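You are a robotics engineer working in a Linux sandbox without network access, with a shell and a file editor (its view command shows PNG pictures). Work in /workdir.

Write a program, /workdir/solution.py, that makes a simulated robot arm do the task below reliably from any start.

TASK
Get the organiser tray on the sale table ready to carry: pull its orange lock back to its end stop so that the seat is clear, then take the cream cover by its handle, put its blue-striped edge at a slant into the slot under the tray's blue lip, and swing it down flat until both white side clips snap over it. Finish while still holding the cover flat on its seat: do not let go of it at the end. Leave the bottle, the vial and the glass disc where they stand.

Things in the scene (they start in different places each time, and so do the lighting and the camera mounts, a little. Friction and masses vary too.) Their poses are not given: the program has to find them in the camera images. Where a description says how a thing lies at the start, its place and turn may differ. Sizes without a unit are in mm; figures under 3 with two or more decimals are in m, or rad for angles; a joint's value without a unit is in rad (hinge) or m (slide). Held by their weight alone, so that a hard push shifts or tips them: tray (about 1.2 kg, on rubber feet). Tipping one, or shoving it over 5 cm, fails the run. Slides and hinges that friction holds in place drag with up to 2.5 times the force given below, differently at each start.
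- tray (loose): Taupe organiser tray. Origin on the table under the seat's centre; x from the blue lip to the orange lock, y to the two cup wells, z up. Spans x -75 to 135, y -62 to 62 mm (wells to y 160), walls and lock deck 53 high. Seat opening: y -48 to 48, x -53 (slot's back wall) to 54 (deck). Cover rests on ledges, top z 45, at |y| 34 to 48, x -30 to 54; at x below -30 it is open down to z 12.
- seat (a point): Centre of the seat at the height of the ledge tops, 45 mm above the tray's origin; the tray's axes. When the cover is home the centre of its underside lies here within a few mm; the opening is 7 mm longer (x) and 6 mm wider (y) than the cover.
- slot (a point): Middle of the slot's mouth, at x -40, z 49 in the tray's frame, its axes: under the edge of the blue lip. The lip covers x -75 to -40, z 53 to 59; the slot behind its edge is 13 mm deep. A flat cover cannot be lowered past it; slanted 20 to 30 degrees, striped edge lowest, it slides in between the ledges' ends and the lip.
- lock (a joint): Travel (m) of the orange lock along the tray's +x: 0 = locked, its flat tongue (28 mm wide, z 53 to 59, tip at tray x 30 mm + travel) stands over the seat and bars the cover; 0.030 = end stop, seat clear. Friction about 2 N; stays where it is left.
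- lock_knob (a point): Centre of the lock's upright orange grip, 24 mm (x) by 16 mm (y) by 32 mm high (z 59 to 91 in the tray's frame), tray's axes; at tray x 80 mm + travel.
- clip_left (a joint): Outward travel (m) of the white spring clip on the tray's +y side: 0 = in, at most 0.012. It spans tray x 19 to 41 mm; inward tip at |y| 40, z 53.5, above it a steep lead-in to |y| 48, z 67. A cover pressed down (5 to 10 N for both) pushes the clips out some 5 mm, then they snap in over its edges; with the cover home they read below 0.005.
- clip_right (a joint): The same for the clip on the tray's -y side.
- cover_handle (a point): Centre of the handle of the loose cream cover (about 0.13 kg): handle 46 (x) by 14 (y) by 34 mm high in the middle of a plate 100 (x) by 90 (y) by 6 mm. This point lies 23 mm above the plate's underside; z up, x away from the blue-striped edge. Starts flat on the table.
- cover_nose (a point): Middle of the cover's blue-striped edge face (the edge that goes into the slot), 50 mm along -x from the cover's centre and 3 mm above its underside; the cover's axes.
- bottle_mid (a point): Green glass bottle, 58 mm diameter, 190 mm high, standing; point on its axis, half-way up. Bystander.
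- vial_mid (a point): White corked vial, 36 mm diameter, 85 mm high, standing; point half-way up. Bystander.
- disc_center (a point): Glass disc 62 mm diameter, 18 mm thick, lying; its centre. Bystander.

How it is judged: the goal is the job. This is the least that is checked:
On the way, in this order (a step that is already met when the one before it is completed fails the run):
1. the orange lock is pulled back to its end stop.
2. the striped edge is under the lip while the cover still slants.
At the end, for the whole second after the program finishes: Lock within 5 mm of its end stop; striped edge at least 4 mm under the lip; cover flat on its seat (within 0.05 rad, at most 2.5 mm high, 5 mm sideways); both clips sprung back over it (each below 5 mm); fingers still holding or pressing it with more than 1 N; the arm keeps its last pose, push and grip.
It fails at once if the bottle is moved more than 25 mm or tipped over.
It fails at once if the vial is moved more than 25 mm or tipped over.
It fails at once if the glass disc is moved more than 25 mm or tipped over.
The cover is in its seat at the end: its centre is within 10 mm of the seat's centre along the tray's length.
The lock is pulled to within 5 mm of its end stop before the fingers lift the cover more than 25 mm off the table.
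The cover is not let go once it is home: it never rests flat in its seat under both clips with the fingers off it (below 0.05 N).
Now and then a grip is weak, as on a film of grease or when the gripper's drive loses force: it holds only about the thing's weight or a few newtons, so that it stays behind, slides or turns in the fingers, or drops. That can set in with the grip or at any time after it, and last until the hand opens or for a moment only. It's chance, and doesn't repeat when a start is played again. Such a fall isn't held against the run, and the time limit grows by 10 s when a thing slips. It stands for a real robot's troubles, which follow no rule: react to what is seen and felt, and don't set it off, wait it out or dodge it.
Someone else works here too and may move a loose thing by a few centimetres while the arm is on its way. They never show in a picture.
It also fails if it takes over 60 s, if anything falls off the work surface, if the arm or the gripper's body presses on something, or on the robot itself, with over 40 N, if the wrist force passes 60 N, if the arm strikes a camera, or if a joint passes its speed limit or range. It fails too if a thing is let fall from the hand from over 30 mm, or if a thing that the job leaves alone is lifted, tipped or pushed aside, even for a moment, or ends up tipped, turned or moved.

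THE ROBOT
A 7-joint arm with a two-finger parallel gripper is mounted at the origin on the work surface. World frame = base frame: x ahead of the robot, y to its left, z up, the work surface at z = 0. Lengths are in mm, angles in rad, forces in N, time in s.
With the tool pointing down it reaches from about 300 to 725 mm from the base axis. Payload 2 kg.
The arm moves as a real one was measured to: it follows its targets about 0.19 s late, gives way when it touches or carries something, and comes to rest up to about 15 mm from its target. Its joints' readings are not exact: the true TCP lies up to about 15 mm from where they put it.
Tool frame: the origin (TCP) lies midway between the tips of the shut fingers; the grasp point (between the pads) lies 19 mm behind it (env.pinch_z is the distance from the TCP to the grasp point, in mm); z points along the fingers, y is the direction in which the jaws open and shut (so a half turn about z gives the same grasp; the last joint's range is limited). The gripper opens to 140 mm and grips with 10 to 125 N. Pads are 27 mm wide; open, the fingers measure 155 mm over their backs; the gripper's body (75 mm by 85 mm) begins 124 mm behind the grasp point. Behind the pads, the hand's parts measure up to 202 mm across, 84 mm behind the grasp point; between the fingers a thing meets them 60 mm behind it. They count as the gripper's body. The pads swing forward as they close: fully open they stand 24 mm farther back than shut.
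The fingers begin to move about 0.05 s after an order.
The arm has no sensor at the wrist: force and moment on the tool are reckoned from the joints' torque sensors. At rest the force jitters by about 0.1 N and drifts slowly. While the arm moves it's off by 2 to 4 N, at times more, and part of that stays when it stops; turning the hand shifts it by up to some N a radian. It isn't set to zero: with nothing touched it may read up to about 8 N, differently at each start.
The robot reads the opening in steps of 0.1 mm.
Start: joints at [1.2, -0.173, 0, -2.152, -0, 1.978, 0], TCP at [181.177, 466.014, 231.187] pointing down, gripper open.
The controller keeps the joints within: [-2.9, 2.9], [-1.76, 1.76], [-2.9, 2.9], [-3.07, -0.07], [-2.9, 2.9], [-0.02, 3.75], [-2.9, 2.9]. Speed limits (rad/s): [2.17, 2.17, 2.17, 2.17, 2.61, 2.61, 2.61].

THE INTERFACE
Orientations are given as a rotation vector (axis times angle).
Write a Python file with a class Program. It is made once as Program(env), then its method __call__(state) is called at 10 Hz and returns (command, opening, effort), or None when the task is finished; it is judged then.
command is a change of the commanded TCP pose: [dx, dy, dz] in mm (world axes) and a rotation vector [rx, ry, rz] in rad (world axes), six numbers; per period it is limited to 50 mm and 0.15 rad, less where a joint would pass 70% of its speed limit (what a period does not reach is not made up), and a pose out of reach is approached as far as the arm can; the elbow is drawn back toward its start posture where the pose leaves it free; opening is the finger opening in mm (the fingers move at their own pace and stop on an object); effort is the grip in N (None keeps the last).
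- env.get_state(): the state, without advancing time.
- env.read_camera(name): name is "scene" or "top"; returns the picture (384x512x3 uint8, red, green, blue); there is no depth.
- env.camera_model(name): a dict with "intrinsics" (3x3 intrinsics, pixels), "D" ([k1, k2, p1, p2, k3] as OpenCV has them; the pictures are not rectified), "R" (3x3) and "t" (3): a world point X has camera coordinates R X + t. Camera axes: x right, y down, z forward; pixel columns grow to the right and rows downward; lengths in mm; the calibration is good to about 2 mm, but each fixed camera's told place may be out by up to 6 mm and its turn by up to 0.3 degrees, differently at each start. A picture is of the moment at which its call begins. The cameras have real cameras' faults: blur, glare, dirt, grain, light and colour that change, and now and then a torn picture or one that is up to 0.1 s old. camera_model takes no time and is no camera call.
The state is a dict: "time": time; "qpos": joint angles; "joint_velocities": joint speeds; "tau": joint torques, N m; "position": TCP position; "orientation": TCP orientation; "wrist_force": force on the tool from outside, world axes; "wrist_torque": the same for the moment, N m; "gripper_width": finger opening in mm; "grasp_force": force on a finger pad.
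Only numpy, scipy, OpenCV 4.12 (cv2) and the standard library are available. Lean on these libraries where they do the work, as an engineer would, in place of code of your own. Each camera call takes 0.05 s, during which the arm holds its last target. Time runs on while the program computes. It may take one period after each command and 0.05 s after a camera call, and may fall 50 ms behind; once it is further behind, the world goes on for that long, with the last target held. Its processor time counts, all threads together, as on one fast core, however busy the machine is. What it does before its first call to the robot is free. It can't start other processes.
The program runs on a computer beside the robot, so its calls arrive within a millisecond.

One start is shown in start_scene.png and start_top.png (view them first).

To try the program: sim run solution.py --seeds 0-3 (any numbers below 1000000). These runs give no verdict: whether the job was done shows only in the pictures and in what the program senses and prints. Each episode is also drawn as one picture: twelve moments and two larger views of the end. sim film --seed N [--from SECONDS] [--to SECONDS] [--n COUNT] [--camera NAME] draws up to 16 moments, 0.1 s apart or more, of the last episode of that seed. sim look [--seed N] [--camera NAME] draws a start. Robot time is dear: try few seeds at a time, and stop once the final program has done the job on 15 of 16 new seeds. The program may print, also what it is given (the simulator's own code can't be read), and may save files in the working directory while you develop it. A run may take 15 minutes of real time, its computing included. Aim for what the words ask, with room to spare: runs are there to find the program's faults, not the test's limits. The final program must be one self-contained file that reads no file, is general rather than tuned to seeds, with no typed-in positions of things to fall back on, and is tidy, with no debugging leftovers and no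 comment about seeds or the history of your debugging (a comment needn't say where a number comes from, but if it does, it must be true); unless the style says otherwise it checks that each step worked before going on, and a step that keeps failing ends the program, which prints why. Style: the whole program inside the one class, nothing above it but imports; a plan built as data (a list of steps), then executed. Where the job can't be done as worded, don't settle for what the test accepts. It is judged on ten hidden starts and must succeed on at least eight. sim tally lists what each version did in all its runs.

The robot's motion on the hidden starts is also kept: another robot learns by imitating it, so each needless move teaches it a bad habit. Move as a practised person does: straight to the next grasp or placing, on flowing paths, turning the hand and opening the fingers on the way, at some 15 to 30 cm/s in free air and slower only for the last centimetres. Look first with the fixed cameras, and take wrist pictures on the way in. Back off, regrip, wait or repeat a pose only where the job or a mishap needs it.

```bash
cd /workdir; ls -la; sim --help; nproc; python3 -c "import cv2,scipy,numpy;print(cv2.__version__,scipy.__version__,numpy.__version__)"
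```

View /workdir/start_scene.png

View /workdir/start_top.png

```text
total 588
drwxr-xr-x  3 agent agent   4096 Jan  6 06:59 .
drwxr-xr-x 23 root  root    4096 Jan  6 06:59 ..
drwxr-xr-x  2 agent agent   4096 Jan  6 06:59 pics
-rw-r--r--  1 agent agent 333069 Jan  1  1970 start_scene.png
-rw-r--r--  1 agent agent 252592 Jan  1  1970 start_top.png
usage: sim [-h] {run,look,film,tally} ...

positional arguments:
  {run,look,film,tally}

options:
  -h, --help            show this help message and exit
4
4.12.0 1.16.1 2.3.5
```

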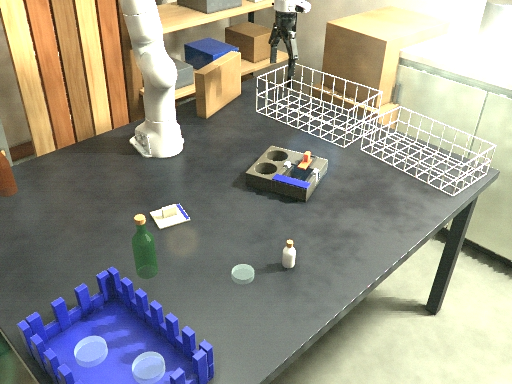

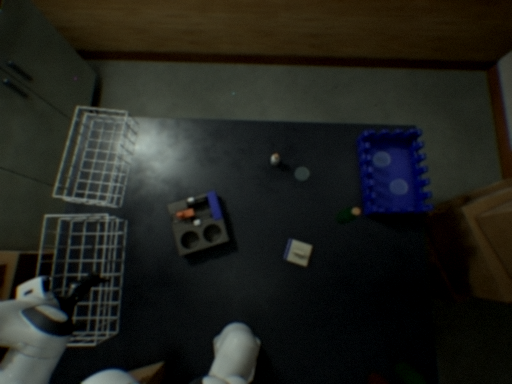

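```bash
cd /workdir; ls pics; sim run --help; sim look --help; sim film --help; sim tally; for s in 1 2 3; do sim look --seed $s; done; ls pics; python3 -c "import matplotlib; print('mpl')"; python3 -c "import PIL; print('pil')"
```

```text
usage: sim run [-h] [--seeds SEEDS] [--film] program

positional arguments:
  program

options:
  -h, --help     show this help message and exit
  --seeds SEEDS
  --film
usage: sim look [-h] [--seed SEED] [--camera CAMERA]

options:
  -h, --help       show this help message and exit
  --seed SEED
  --camera CAMERA
usage: sim film [-h] [--seed SEED] [--from START] [--to STOP] [--n N]
                [--camera CAMERA]

options:
  -h, --help       show this help message and exit
  --seed SEED
  --from START
  --to STOP
  --n N
  --camera CAMERA
no runs yet
picture: /workdir/pics/look_1.png
picture: /workdir/pics/look_2.png
picture: /workdir/pics/look_3.png
look_1.png
look_2.png
look_3.png
pil
Traceback (most recent call last):
  File "<string>", line 1, in <module>
    import matplotlib; print('mpl')
    ^^^^^^^^^^^^^^^^^
ModuleNotFoundError: No module named 'matplotlib'
```

View /workdir/pics/look_1.png

View /workdir/pics/look_2.png

View /workdir/pics/look_3.png

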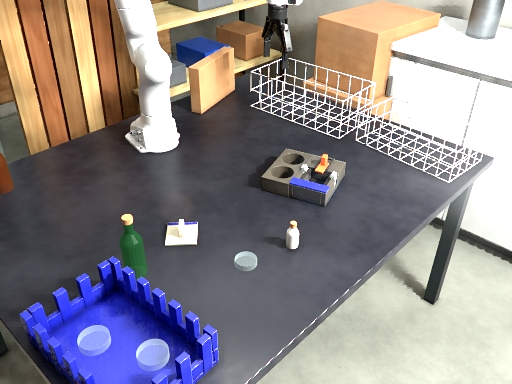

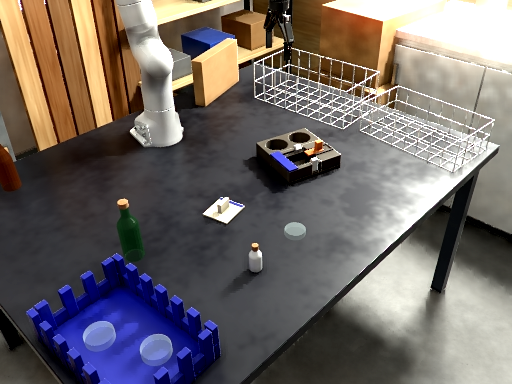

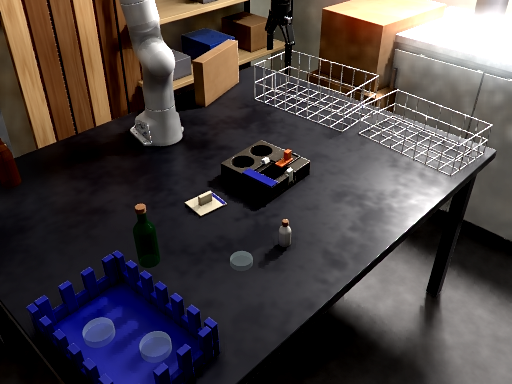

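```bash
cd /workdir; mkdir -p data; cat > grab.py <<'E'
import numpy as np, pickle, time, os
class Program:
    def __init__(s, env):
        s.env=env
    def __call__(s, st):
        e=s.env
        d={'state':st,'pinch':e.pinch_z,'img':{'scene':[],'top':[]},'cam':{c:e.camera_model(c) for c in('scene','top')}}
        for i in range(3):
            for c in('scene','top'): d['img'][c].append(e.read_camera(c))
        n='data/g_%d.pkl'%(time.time()*1000)
        pickle.dump(d,open(n,'wb'))
        print(n); print(st, d['cam'], [a for a in dir(e) if a[0]!='_'])
        return None
E
time sim run grab.py --seeds 0-1; ls data pics
```

```text
seed 0: ran (1.6 s)
  peaks (forces smoothed over 0.04 s; joint_speed as a share of its limit): {'wrist_N': 0.07, 'joint_speed': 0.0}
  printed:
    data/g_1799218793531.pkl
    {'time': 0.0, 'qpos': array([ 1.19999403e+00, -1.74470091e-01,  1.13478168e-05, -2.15479979e+00,
           -1.48627576e-07,  1.97853854e+00,  1.12817160e-05]), 'joint_velocities': array([-0.00248892, -0.00094818, -0.00190582, -0.00043069,  0.00112887,
            0.00378772,  0.00036829]), 'tau': array([  0.65332075, -28.20764073,   0.43889838,  25.33829037,
             1.01330781,   2.08671196,  -0.15983356]), 'position': array([180.76411155, 464.95918929, 230.27668291]), 'orientation': array([ 2.59203678e+00,  1.77329631e+00, -2.31948638e-03]), 'wrist_force': array([ 2.25103055,  3.1548717 , -5.20967208]), 'wrist_torque': array([ 0.39669224, -0.6049063 , -0.19785462]), 'grasp_force': 0.0, 'gripper_width': 140.049} {'scene': {'intrinsics': array([[493.33333333,   0.        , 255.5       ],
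           [  0.        , 493.33333333, 191.5       ],
           [  0.        ,   0.        ,   1.        ]]), 'D': array([0., 0., 0., 0., 0.]), 'R': array([[ 0.7164525 ,  0.69763218,  0.00227118],
           [ 0.4095362 , -0.41794442, -0.81092698],
           [-0.56477953,  0.58192079, -0.58514295]]), 't': array([-361.76300961, -196.68789703, 1910.88691388])}, 'top': {'intrinsics': array([[279.65866667,   0.        , 255.64933333],
           [  0.        , 279.65866667, 197.23866667],
           [  0.        ,   0.        ,   1.        ]]), 'D': array([0., 0., 0., 0., 0.]), 'R': array([[-0.02580376, -0.99966453, -0.00223556],
           [-0.97839142,  0.02571344, -0.20515618],
           [ 0.20514484, -0.00310655, -0.9787267 ]]), 't': array([ -69.34981166,  589.6733899 , 1104.09508085])}} ['MotionError', 'camera_model', 'get_state', 'pinch_z', 'read_camera']
seed 1: ran (1.6 s)
  peaks (forces smoothed over 0.04 s; joint_speed as a share of its limit): {'wrist_N': 0.07, 'joint_speed': 0.0}
  printed:
    data/g_1799218793201.pkl
    {'time': 0.0, 'qpos': array([ 1.20000122e+00, -1.74463500e-01,  1.31721707e-06, -2.15480695e+00,
            1.88316921e-06,  1.97855756e+00, -2.93481304e-06]), 'joint_velocities': array([-2.12303199e-03, -1.89521083e-05,  2.86792266e-03,  1.73389846e-03,
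            1.44295023e-03,  1.88846961e-03,  1.08513643e-03]), 'tau': array([  0.94715073, -26.04356229,   0.81710905,  25.67718158,
             0.68983248,   3.33214635,  -0.16479019]), 'position': array([180.76571325, 464.96171554, 230.27167427]), 'orientation': array([ 2.59203220e+00,  1.77331358e+00, -2.31586647e-03]), 'wrist_force': array([ 0.14612639, -3.84297246, -1.36592274]), 'wrist_torque': array([-0.18932799,  0.04783165, -0.19247365]), 'grasp_force': 0.0, 'gripper_width': 140.049} {'scene': {'intrinsics': array([[493.33333333,   0.        , 255.5       ],
           [  0.        , 493.33333333, 191.5       ],
           [  0.        ,   0.        ,   1.        ]]), 'D': array([0., 0., 0., 0., 0.]), 'R': array([[ 0.72370008,  0.69008379,  0.00652331],
           [ 0.3936095 , -0.40498237, -0.82526411],
           [-0.56685956,  0.59981134, -0.56470931]]), 't': array([-368.97862334, -189.35393174, 1906.30493493])}, 'top': {'intrinsics': array([[279.65866667,   0.        , 255.64933333],
           [  0.        , 279.65866667, 197.23866667],
           [  0.        ,   0.        ,   1.        ]]), 'D': array([0., 0., 0., 0., 0.]), 'R': array([[-4.07074196e-02, -9.99136074e-01, -8.36727361e-03],
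           [-9.76418728e-01,  4.15559782e-02, -2.11847982e-01],
           [ 2.12012672e-01, -4.53822060e-04, -9.77266812e-01]]), 't': array([ -47.06623967,  584.5218878 , 1125.2845107 ])}} ['MotionError', 'camera_model', 'get_state', 'pinch_z', 'read_camera']
2 run
data:
g_1799218793201.pkl
g_1799218793531.pkl

pics:
look_1.png
look_2.png
look_3.png

real	0m4.536s
user	0m0.025s
sys	0m0.015s
```

```bash
cd /workdir; rm data/*; sed -i 's/; print(st, d.*//' grab.py; sed -i "s/time.time()\*1000/time.time_ns()/" grab.py; sim run grab.py --seeds 0-23 > grab.log; python3 - <<'E'
import re,os
t=open('grab.log').read()
for s,n in re.findall(r'seed (\d+):.*?(data/g_\d+.pkl)',t,re.S): os.rename(n,'data/s%s.pkl'%s)
E
cat > sheet.py <<'E'
import pickle,numpy as np,cv2
def proj(c,X):
    p=(c['intrinsics']@(c['R']@np.array(X,float).T+c['t'][:,None])); return (p[:2]/p[2]).T
for cam in('scene','top'):
  for k in range(2):
    ims=[]
    for s in range(k*12,k*12+12):
        d=pickle.load(open(f'data/s{s}.pkl','rb'))
        im=d['img'][cam][0]
        im=im[110:290,110:370] if cam=='scene' else im[135:315,130:390]
        im=cv2.resize(im,None,fx=2,fy=2,interpolation=cv2.INTER_CUBIC).copy()
        cv2.putText(im,str(s),(5,20),0,.7,(255,255,0),2)
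        ims.append(im)
    cv2.imwrite(f'pics/sheet_{cam}{k}.png',np.vstack([np.hstack(ims[i:i+3]) for i in range(0,12,3)])[...,::-1])
E
python3 sheet.py
```

View /workdir/pics/sheet_scene0.png

View /workdir/pics/sheet_top0.png

View /workdir/pics/sheet_scene1.png

View /workdir/pics/sheet_top1.png

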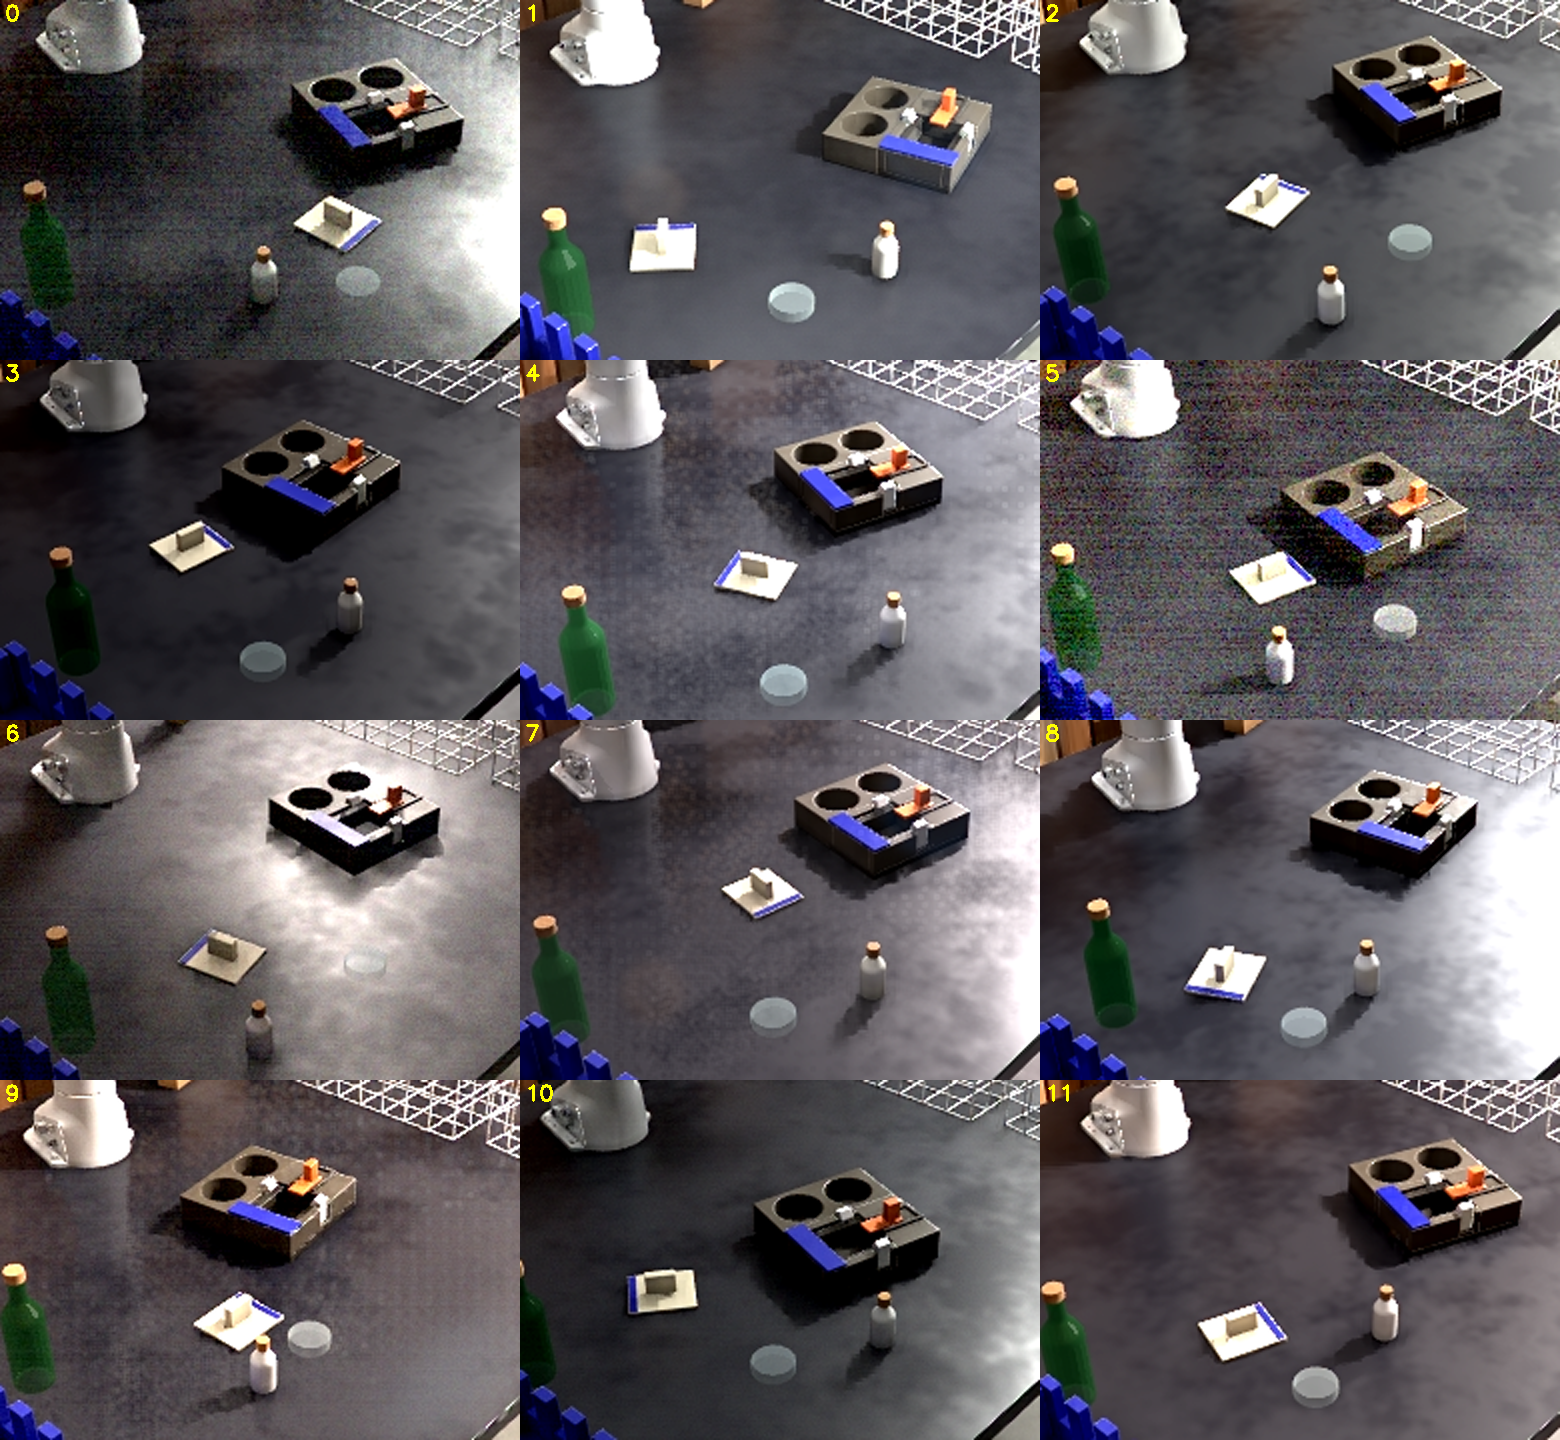

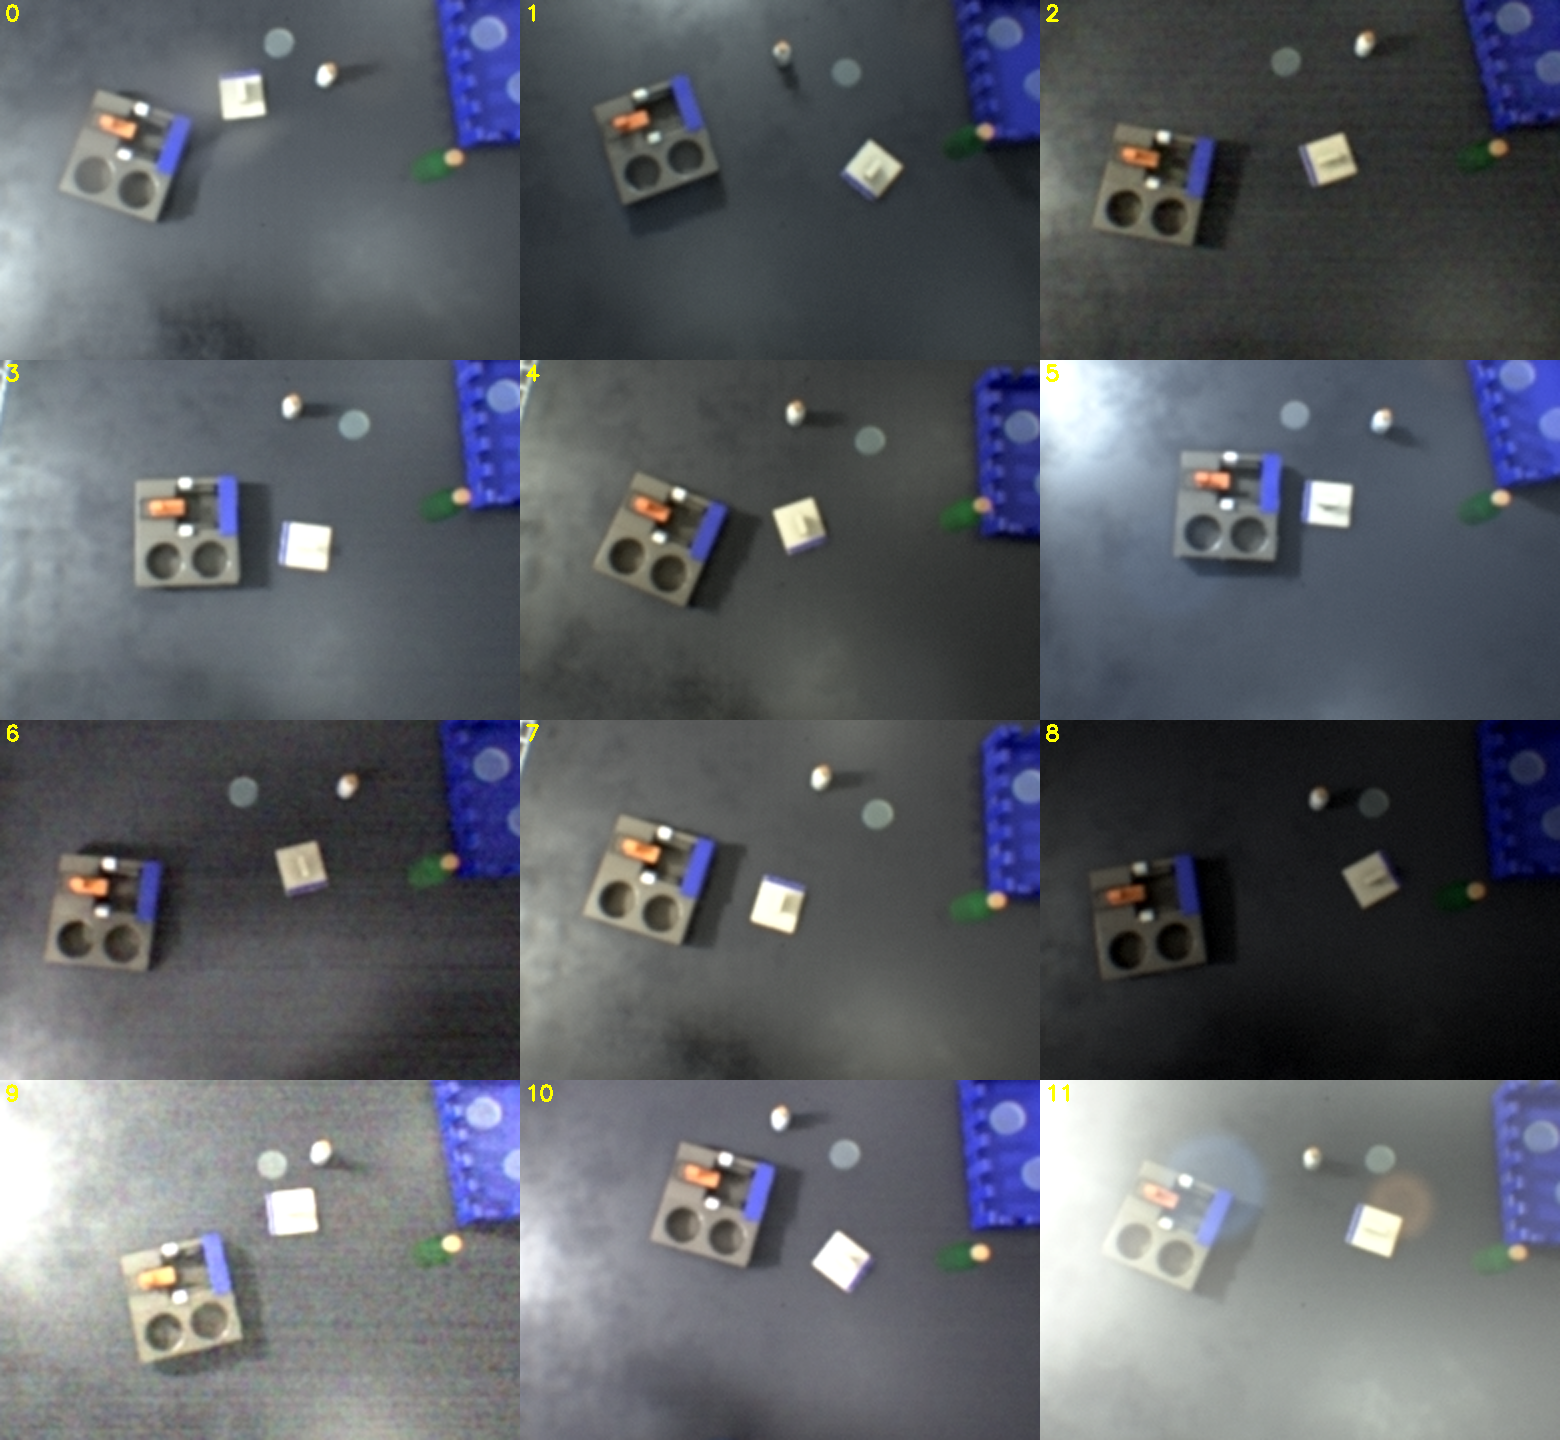

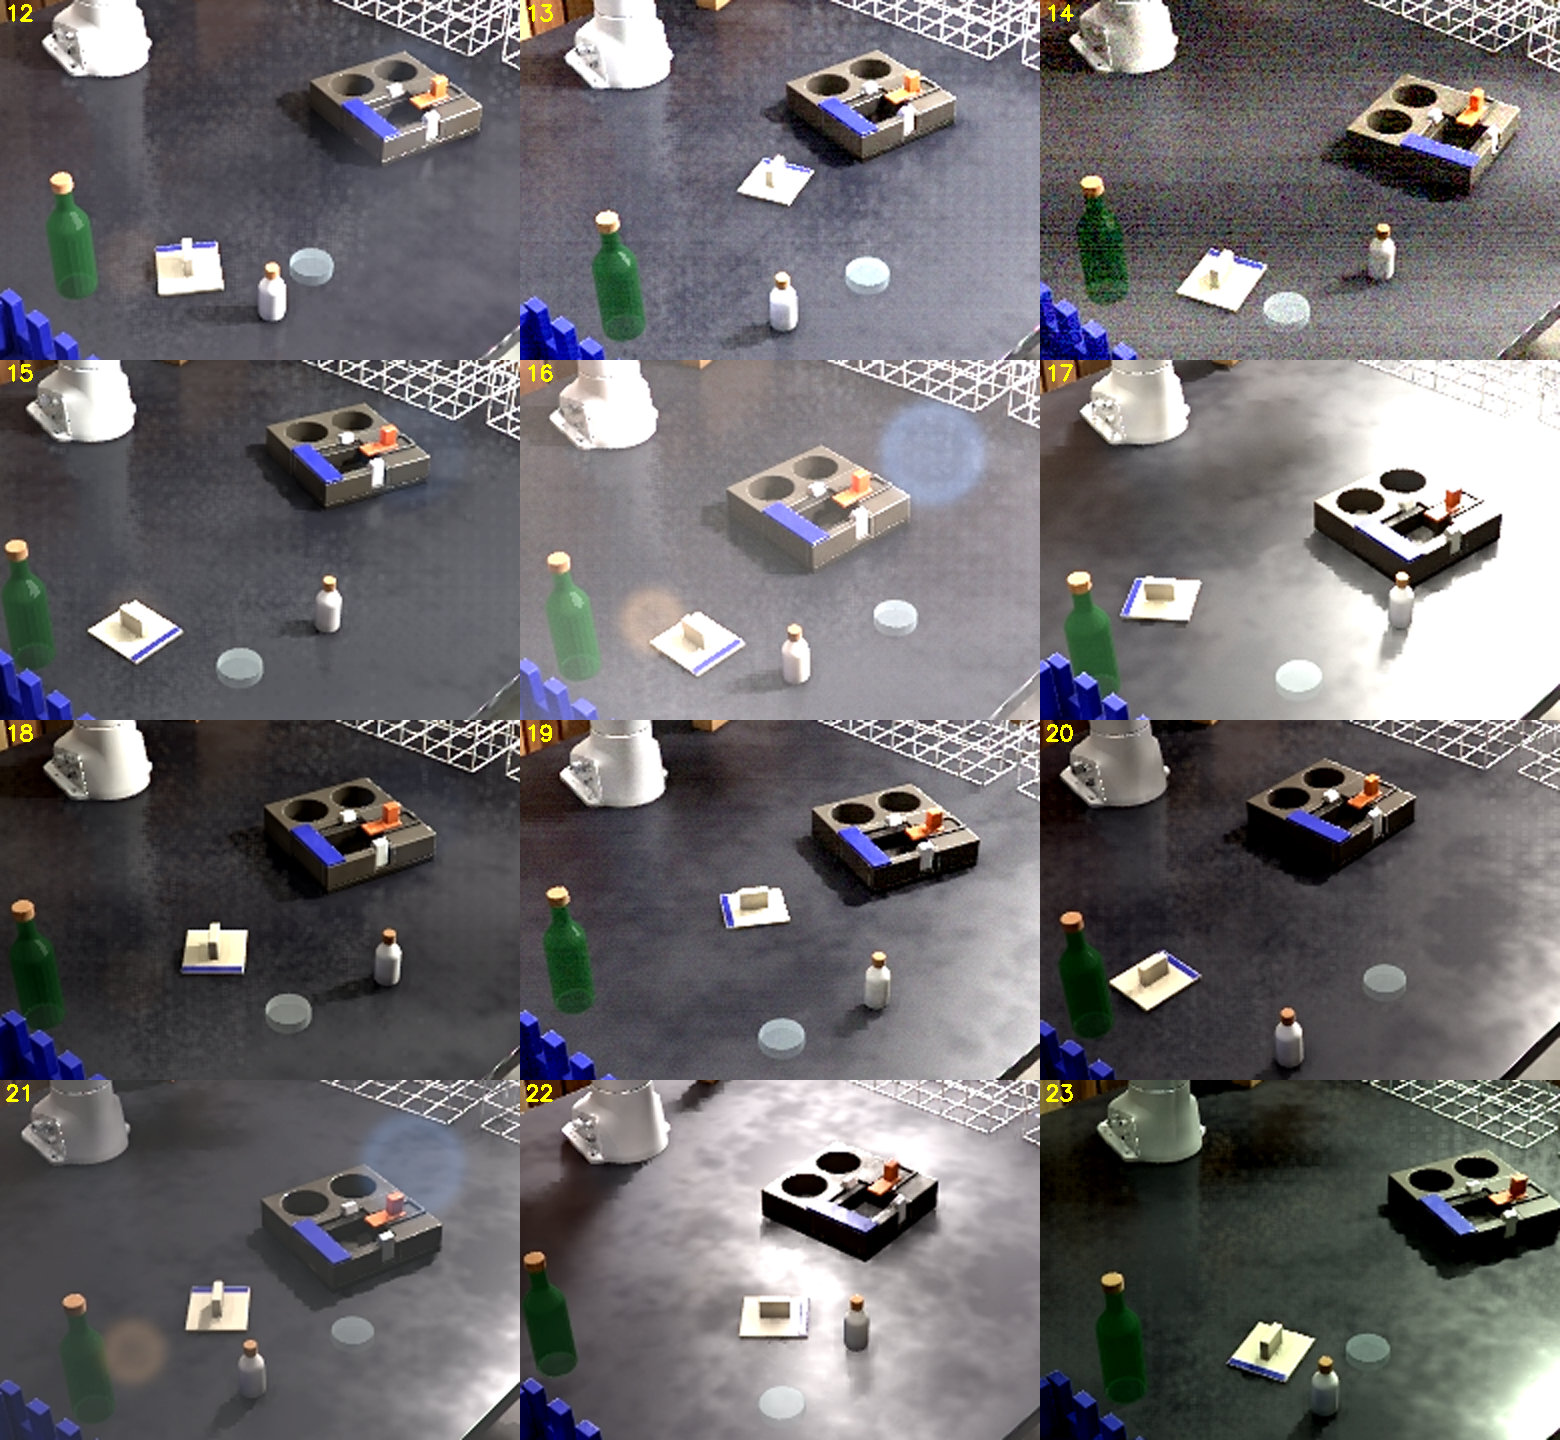

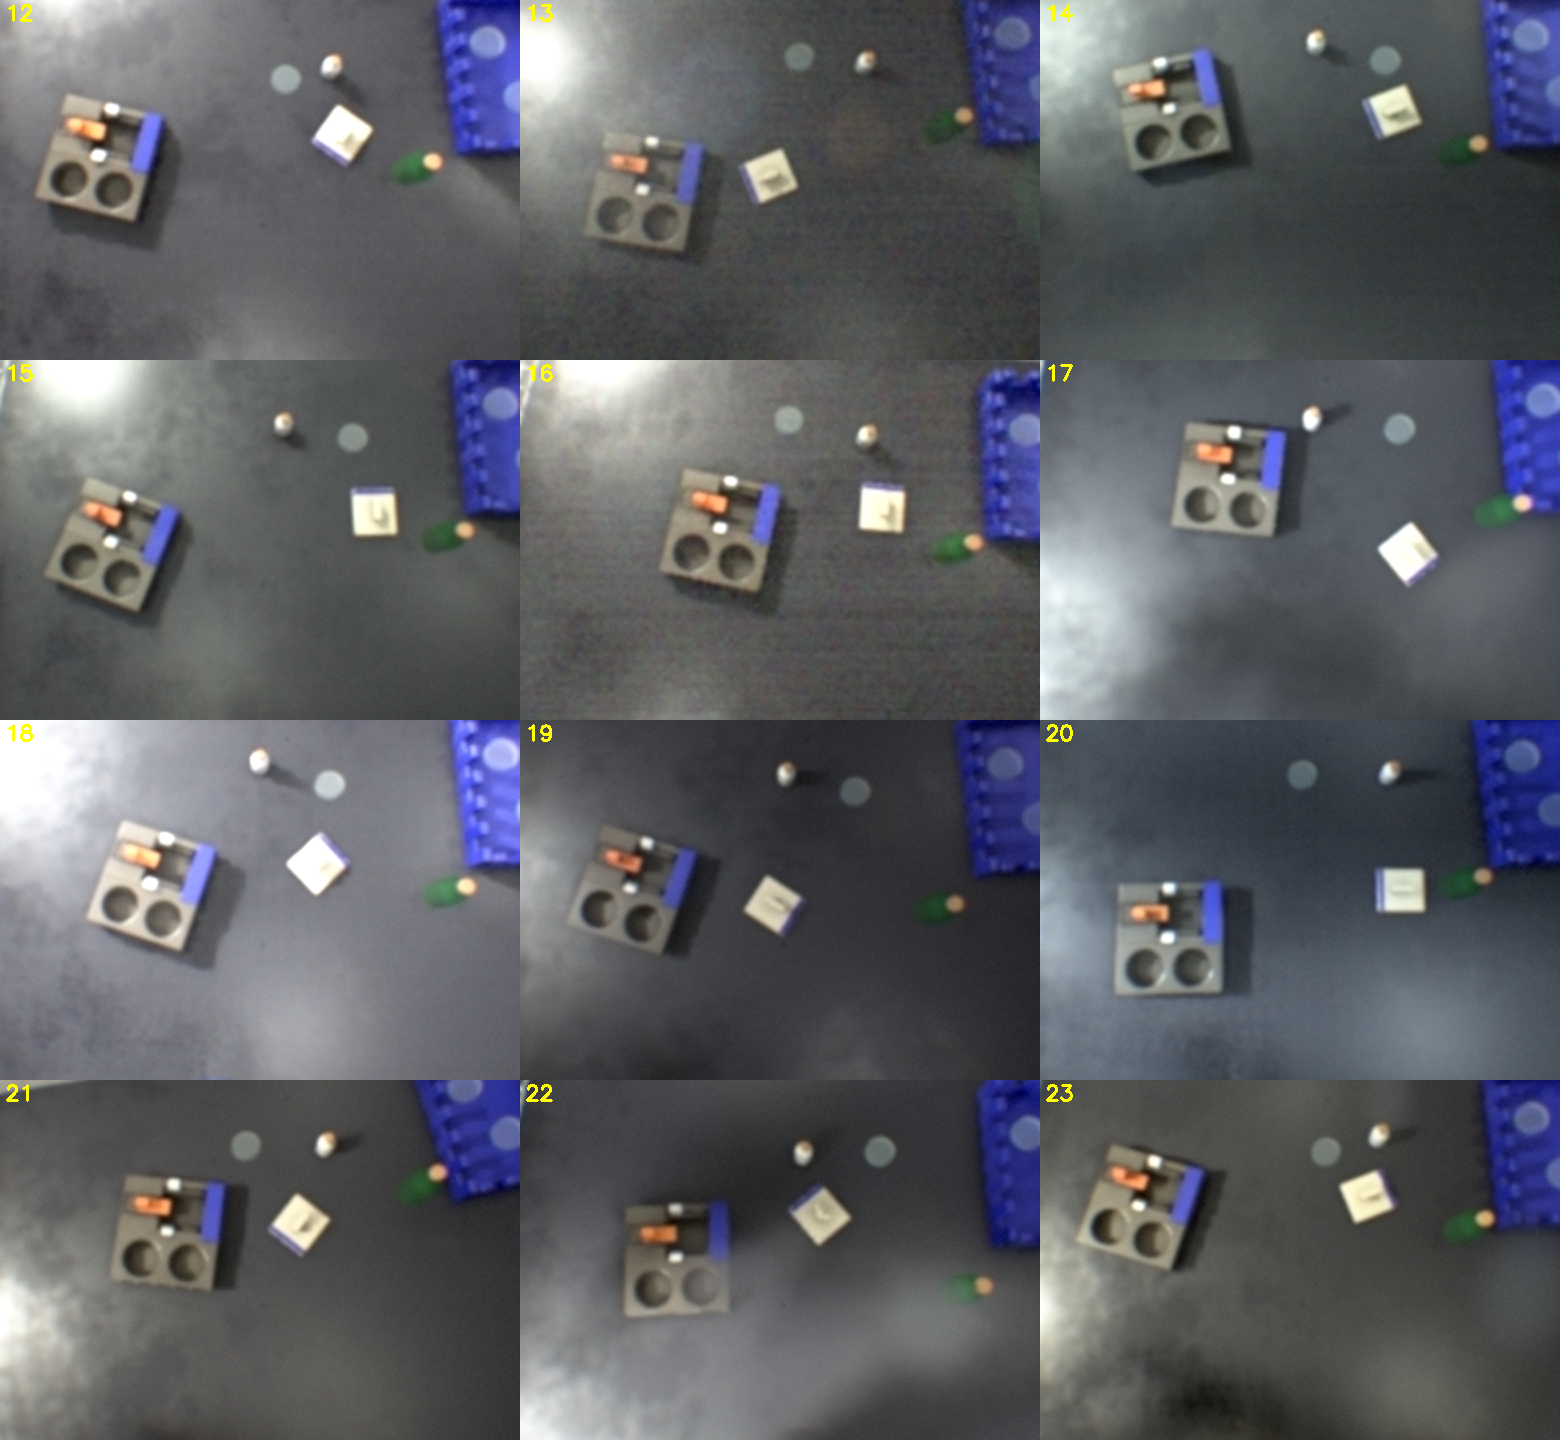

